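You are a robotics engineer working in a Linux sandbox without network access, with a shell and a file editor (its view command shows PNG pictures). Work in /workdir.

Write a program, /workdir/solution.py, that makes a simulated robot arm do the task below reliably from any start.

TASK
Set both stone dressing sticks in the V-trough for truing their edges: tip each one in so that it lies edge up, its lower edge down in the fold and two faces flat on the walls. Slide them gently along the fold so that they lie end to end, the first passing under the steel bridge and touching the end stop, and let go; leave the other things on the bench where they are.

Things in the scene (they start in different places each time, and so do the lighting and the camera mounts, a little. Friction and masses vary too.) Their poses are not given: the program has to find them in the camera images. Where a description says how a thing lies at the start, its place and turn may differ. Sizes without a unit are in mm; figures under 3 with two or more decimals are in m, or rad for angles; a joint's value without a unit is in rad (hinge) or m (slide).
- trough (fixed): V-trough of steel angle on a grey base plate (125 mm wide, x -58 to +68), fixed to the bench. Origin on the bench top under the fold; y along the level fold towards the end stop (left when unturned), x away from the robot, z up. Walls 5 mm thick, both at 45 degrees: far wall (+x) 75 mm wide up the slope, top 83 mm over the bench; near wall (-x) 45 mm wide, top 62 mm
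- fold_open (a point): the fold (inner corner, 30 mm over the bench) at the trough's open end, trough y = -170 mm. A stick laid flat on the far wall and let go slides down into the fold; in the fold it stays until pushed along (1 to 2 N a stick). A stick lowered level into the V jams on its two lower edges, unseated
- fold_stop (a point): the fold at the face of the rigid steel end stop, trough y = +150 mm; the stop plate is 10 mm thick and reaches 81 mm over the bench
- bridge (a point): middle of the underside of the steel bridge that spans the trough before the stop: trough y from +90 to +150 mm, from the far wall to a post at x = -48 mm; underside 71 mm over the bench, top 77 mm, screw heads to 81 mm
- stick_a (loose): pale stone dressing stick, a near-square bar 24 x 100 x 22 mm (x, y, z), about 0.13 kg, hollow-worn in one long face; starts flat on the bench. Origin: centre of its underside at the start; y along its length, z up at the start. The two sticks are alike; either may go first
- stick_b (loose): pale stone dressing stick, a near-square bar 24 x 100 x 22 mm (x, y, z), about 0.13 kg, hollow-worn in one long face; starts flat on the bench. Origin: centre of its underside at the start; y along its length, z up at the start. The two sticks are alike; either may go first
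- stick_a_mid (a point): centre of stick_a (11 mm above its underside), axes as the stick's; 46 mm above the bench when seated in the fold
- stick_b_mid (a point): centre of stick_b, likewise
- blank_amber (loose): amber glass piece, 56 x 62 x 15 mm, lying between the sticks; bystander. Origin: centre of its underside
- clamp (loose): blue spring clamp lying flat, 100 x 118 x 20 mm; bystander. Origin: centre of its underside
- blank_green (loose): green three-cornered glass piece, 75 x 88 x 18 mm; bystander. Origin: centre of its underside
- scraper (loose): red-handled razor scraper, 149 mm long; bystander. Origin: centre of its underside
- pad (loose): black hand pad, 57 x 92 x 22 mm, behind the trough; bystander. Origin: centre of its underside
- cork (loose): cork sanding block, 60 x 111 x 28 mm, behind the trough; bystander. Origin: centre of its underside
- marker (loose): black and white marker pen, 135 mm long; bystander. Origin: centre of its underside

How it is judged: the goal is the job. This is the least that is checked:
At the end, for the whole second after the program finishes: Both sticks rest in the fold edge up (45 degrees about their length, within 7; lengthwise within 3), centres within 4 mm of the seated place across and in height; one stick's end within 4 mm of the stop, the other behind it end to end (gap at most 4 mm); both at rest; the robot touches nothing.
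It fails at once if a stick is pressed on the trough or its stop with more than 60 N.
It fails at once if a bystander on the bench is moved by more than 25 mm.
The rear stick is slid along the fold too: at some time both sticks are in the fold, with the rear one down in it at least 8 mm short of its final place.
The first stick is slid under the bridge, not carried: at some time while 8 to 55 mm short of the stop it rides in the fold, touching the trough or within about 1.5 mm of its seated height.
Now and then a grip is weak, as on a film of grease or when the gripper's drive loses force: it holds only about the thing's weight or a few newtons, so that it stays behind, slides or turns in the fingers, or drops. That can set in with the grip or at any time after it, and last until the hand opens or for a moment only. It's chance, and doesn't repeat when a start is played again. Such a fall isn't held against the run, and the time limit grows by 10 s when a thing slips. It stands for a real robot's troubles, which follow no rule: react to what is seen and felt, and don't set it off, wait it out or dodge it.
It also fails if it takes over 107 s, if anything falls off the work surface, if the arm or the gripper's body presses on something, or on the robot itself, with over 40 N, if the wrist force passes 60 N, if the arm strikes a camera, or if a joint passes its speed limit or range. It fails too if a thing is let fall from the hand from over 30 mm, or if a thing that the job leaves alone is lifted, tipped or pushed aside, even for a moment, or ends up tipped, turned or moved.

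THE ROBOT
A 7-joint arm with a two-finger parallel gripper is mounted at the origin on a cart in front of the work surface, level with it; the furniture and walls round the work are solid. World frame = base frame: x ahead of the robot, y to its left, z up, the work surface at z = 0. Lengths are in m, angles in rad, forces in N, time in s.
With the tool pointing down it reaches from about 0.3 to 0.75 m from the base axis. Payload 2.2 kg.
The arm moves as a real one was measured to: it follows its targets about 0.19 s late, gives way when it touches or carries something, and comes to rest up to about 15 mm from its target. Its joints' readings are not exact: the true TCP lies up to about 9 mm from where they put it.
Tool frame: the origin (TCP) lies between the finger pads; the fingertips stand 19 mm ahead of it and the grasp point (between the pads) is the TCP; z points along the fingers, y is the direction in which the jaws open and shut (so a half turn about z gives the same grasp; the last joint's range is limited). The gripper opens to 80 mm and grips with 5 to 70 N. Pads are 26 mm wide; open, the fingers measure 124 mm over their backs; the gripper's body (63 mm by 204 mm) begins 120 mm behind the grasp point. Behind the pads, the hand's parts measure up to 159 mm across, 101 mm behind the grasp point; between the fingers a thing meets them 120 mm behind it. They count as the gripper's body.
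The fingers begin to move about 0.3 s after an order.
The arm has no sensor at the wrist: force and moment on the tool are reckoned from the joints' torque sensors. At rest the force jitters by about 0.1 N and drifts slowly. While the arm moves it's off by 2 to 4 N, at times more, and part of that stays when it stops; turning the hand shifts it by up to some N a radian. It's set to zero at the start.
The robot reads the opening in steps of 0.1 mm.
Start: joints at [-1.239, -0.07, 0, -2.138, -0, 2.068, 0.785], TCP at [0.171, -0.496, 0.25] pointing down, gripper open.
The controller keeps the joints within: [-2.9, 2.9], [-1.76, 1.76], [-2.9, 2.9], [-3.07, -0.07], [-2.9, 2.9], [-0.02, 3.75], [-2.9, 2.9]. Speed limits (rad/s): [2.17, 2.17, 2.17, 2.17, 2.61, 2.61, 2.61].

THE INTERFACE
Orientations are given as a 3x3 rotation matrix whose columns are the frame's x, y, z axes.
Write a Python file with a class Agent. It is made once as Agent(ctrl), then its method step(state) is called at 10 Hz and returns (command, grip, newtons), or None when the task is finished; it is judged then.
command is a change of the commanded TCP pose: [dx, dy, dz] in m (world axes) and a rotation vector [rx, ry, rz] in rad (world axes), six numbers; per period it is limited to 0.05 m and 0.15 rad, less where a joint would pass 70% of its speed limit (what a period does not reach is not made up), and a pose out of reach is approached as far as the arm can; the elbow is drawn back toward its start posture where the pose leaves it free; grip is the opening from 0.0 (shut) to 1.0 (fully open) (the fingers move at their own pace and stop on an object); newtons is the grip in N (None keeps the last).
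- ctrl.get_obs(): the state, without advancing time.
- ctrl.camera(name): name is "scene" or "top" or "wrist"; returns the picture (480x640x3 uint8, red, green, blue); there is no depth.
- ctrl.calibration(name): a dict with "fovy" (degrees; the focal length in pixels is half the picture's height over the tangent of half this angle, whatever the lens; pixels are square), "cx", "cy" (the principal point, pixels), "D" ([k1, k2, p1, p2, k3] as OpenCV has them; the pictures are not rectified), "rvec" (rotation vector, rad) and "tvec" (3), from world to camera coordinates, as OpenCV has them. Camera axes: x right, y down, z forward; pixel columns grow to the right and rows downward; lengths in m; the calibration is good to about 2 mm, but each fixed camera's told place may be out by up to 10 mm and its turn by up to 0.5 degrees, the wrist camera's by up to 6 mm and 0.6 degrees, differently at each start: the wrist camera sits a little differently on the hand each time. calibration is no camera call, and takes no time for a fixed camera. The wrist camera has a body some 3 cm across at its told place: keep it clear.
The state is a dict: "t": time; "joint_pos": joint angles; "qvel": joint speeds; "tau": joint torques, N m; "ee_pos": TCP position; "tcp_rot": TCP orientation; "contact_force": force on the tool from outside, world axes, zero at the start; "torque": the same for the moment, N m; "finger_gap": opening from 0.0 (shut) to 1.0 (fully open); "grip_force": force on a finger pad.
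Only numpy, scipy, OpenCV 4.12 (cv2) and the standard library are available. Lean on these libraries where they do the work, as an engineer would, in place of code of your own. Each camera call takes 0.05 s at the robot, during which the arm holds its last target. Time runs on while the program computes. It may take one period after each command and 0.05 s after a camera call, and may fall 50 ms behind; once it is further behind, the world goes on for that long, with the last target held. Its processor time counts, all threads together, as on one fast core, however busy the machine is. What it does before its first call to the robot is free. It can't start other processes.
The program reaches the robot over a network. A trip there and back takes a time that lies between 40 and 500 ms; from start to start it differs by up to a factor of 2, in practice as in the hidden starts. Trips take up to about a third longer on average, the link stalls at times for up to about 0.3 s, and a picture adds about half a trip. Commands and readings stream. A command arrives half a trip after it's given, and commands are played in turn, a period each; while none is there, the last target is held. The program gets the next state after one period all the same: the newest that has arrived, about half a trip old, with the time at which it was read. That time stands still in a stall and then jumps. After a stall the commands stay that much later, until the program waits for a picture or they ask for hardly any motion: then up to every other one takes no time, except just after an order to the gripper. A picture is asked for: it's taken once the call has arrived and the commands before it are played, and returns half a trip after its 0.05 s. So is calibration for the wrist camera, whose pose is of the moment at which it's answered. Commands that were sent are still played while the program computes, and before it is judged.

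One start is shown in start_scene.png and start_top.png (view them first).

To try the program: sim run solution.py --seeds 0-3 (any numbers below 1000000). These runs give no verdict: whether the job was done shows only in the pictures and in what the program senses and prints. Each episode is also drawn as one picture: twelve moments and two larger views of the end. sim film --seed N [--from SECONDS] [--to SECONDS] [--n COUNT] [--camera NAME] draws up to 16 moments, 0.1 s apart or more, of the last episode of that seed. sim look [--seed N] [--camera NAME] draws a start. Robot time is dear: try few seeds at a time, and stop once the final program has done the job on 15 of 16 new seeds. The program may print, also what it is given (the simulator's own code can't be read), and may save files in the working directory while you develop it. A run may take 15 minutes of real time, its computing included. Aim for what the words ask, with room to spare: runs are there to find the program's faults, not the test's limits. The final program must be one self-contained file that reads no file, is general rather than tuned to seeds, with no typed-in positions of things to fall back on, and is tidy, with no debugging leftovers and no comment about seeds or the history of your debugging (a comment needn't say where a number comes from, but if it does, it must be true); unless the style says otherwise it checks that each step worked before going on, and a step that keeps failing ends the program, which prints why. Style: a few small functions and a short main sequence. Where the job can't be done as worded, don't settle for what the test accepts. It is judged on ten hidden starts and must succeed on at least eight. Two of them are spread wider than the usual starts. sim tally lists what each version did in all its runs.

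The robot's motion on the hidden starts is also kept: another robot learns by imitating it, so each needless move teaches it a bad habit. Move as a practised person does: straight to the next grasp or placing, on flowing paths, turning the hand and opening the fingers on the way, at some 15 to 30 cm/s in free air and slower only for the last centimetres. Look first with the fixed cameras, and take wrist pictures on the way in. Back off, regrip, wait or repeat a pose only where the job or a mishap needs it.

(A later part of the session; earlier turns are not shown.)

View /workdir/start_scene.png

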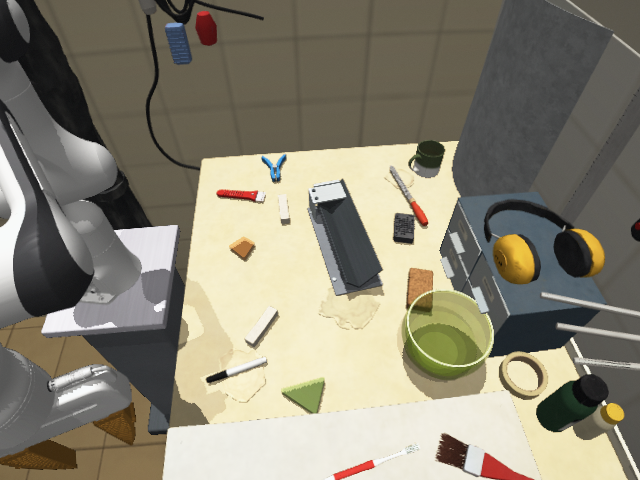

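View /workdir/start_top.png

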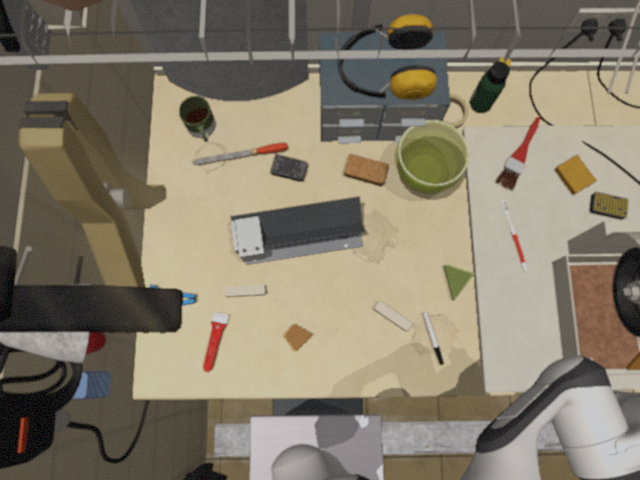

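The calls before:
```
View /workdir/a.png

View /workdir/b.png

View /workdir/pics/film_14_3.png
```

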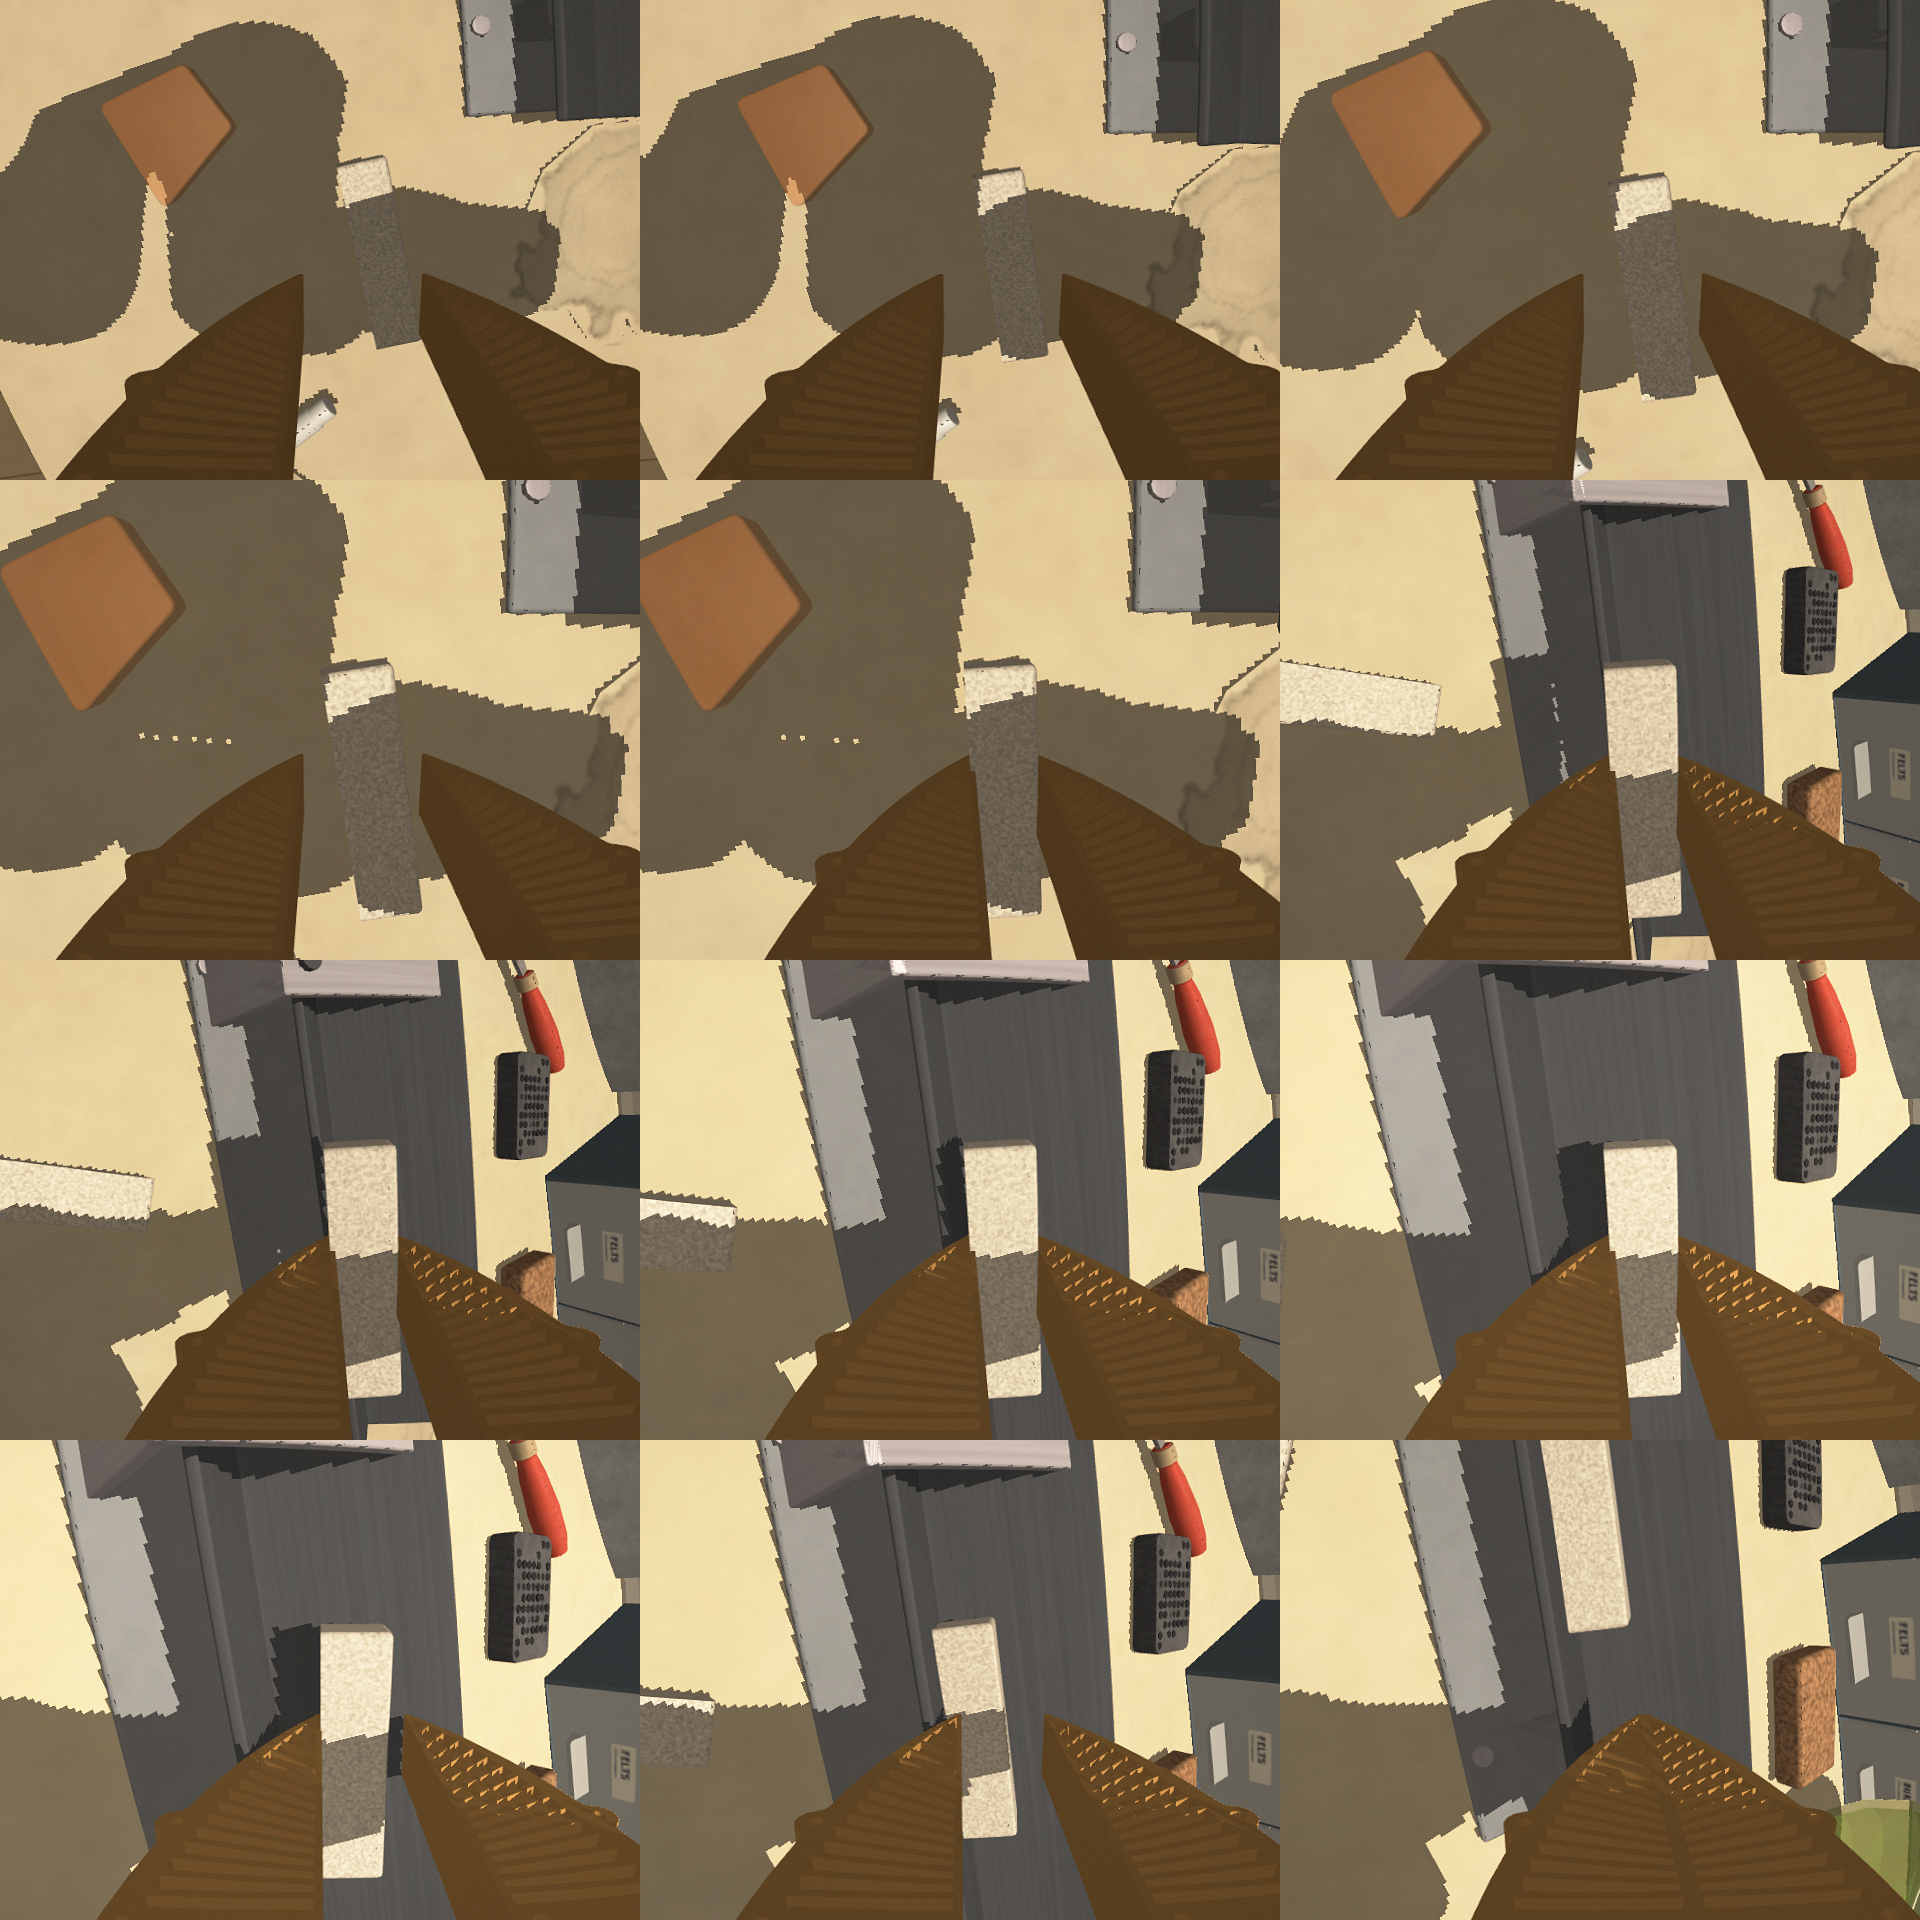

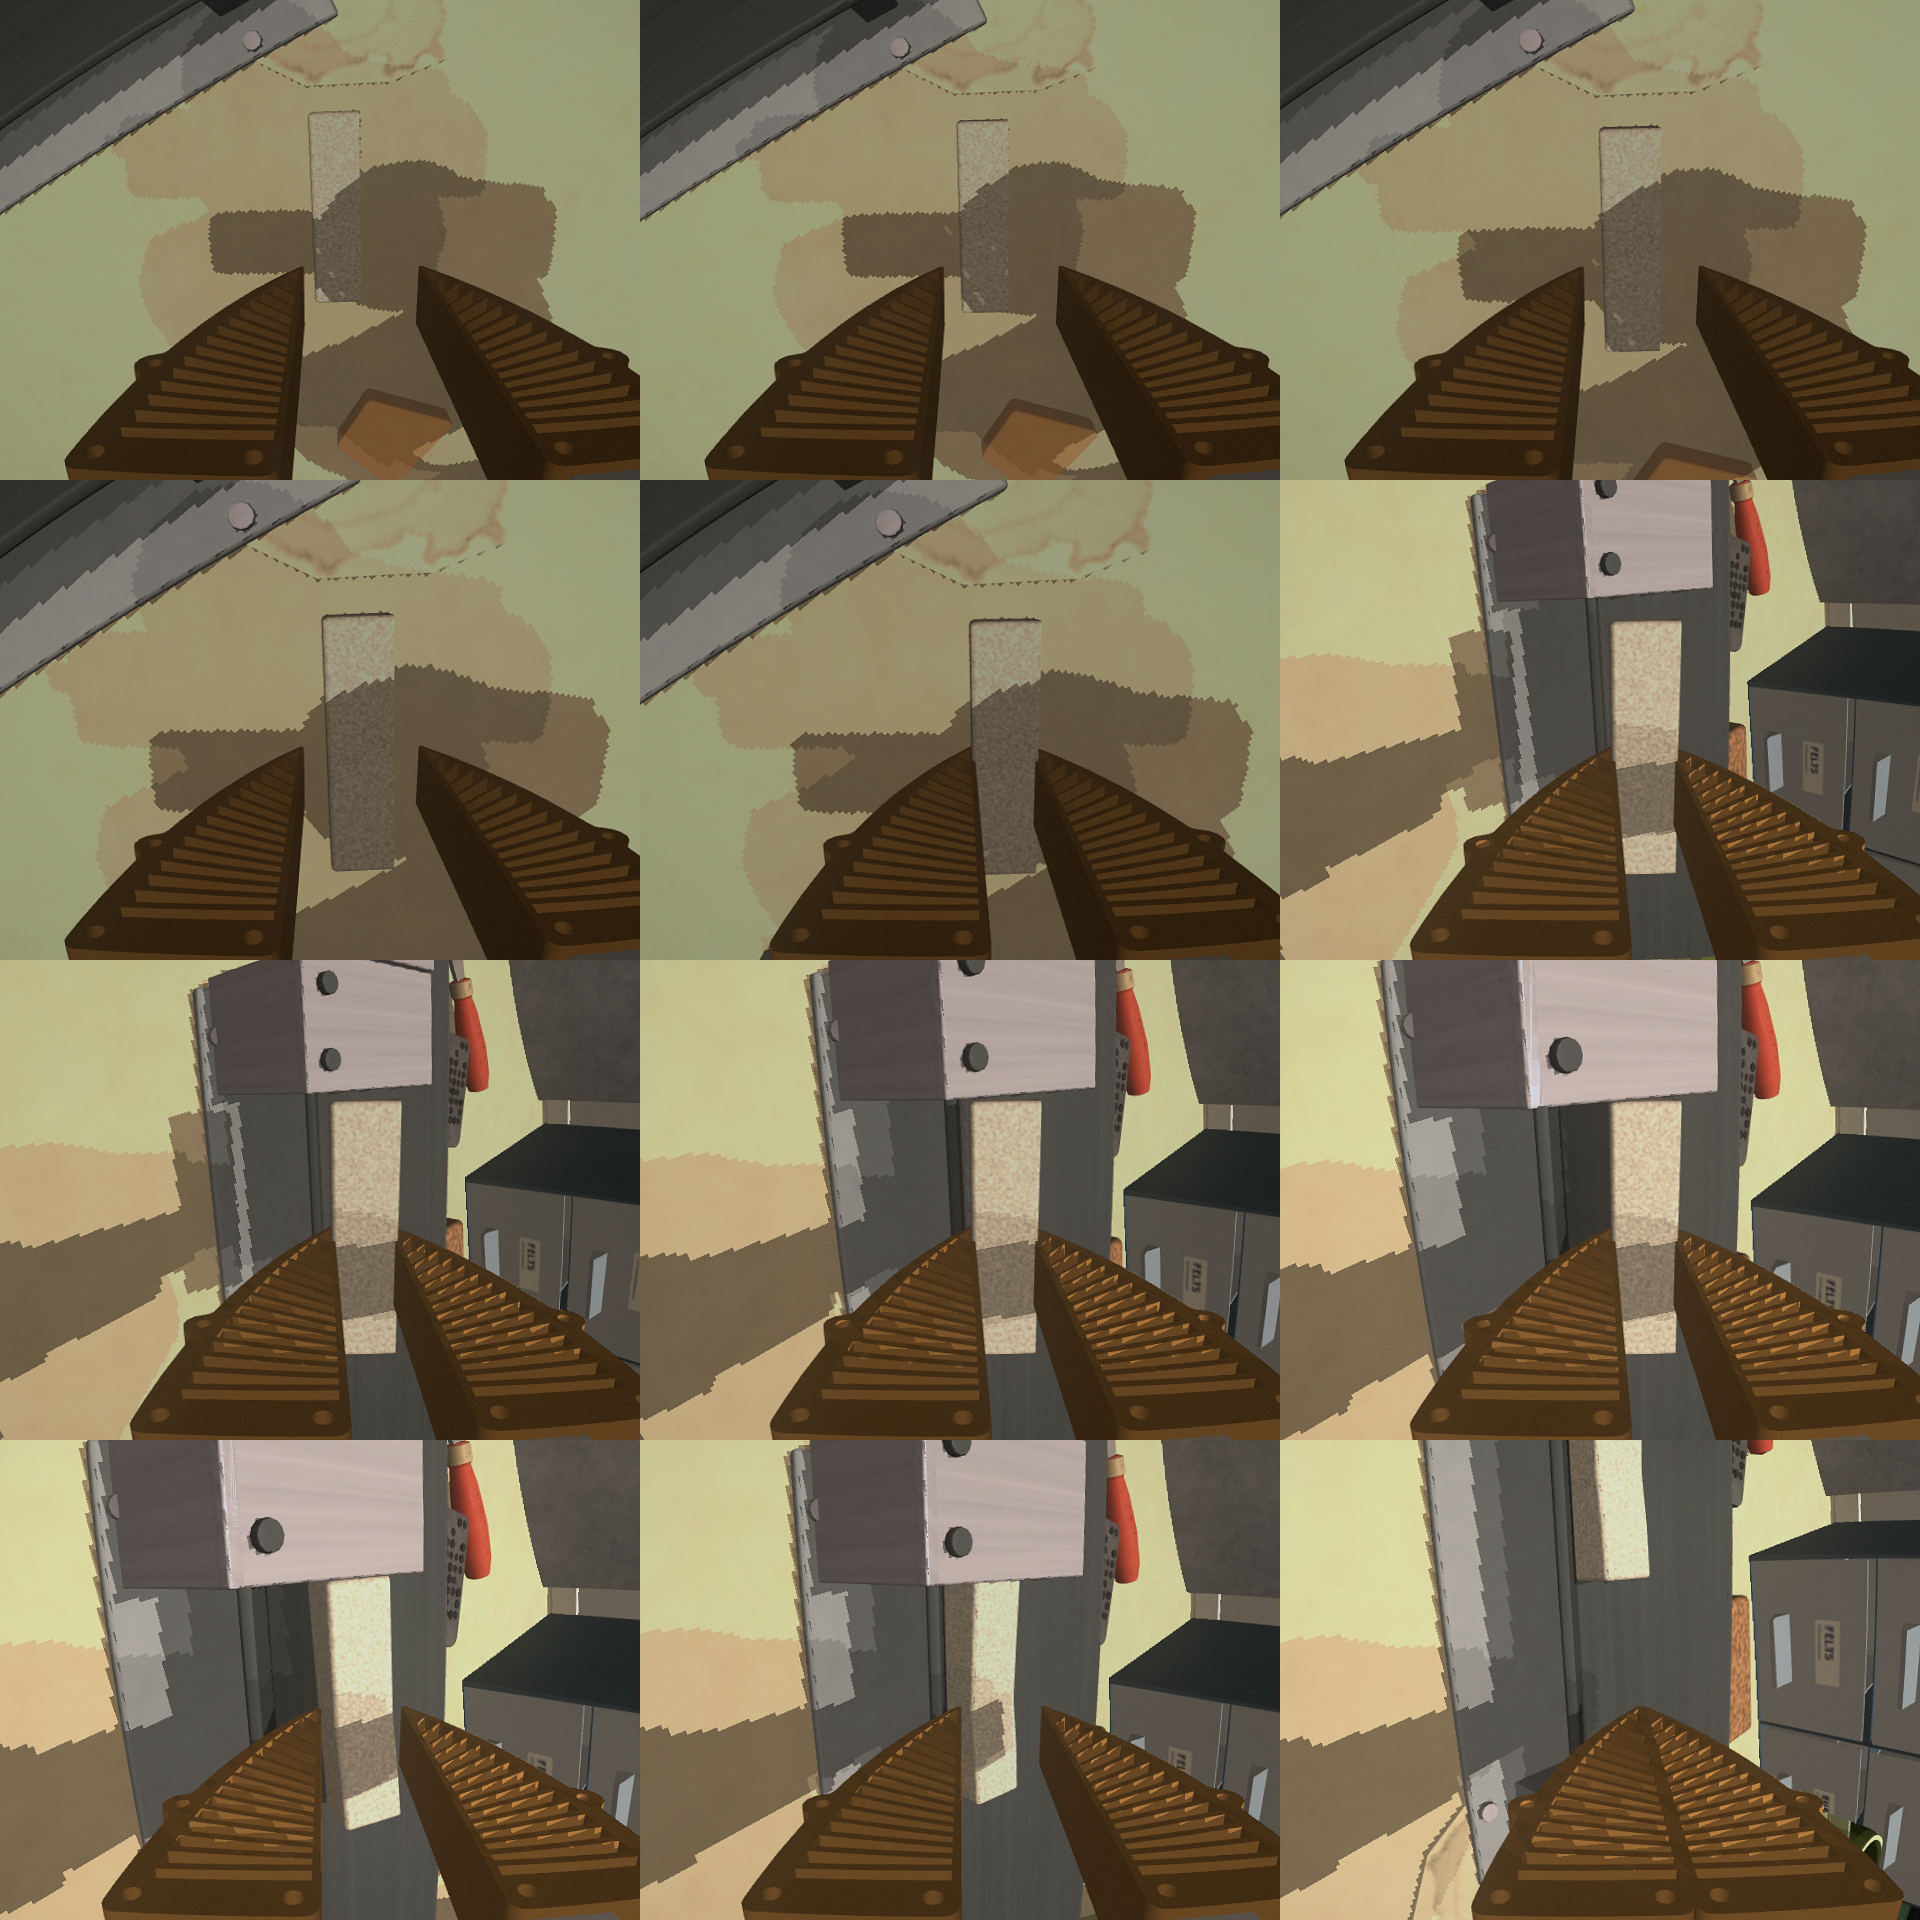

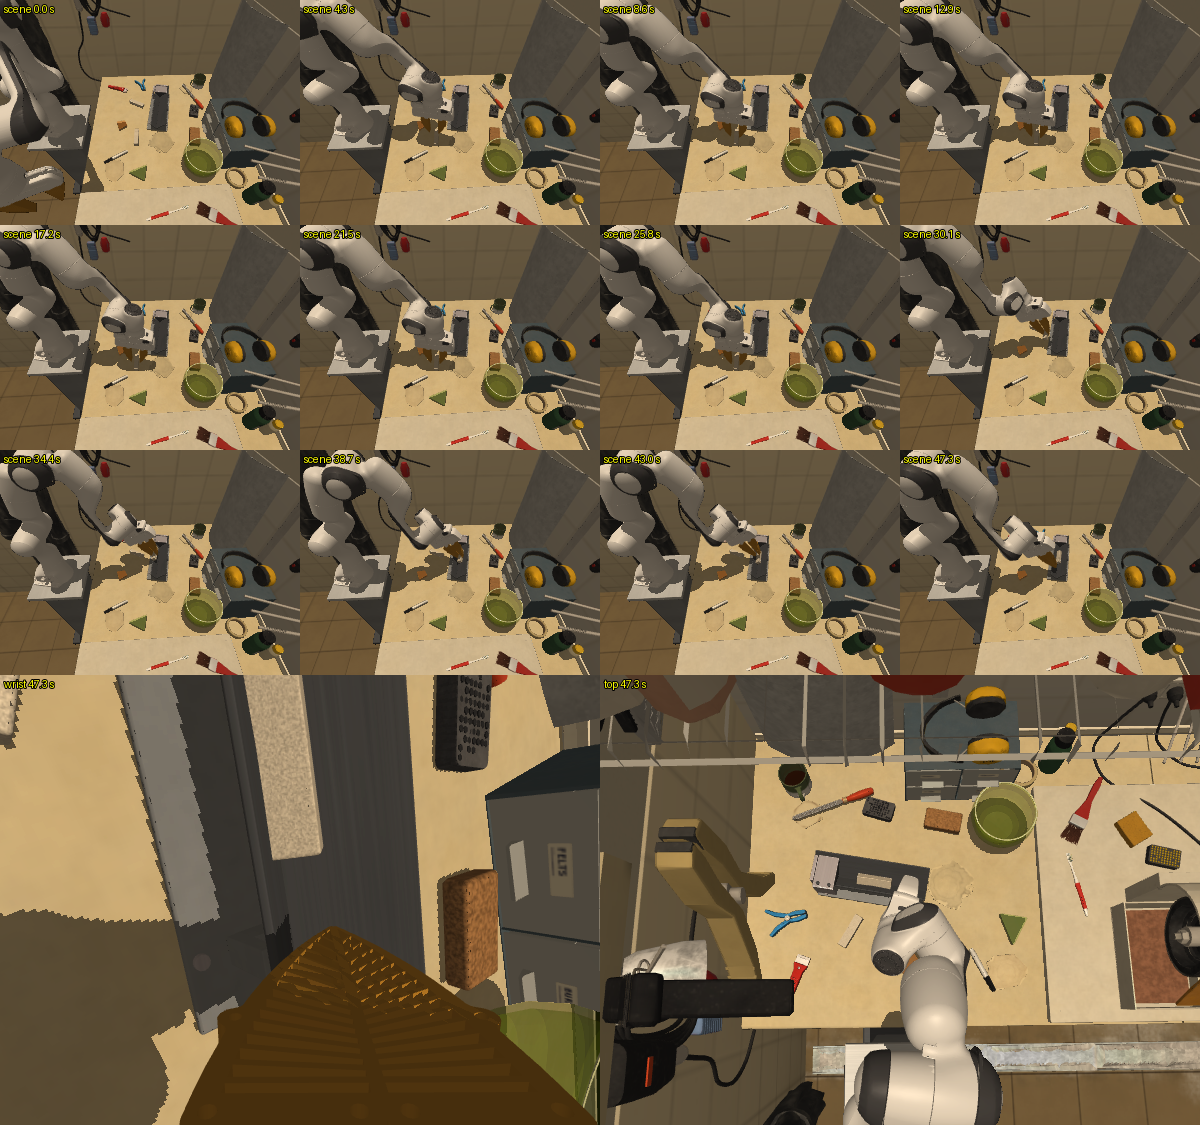

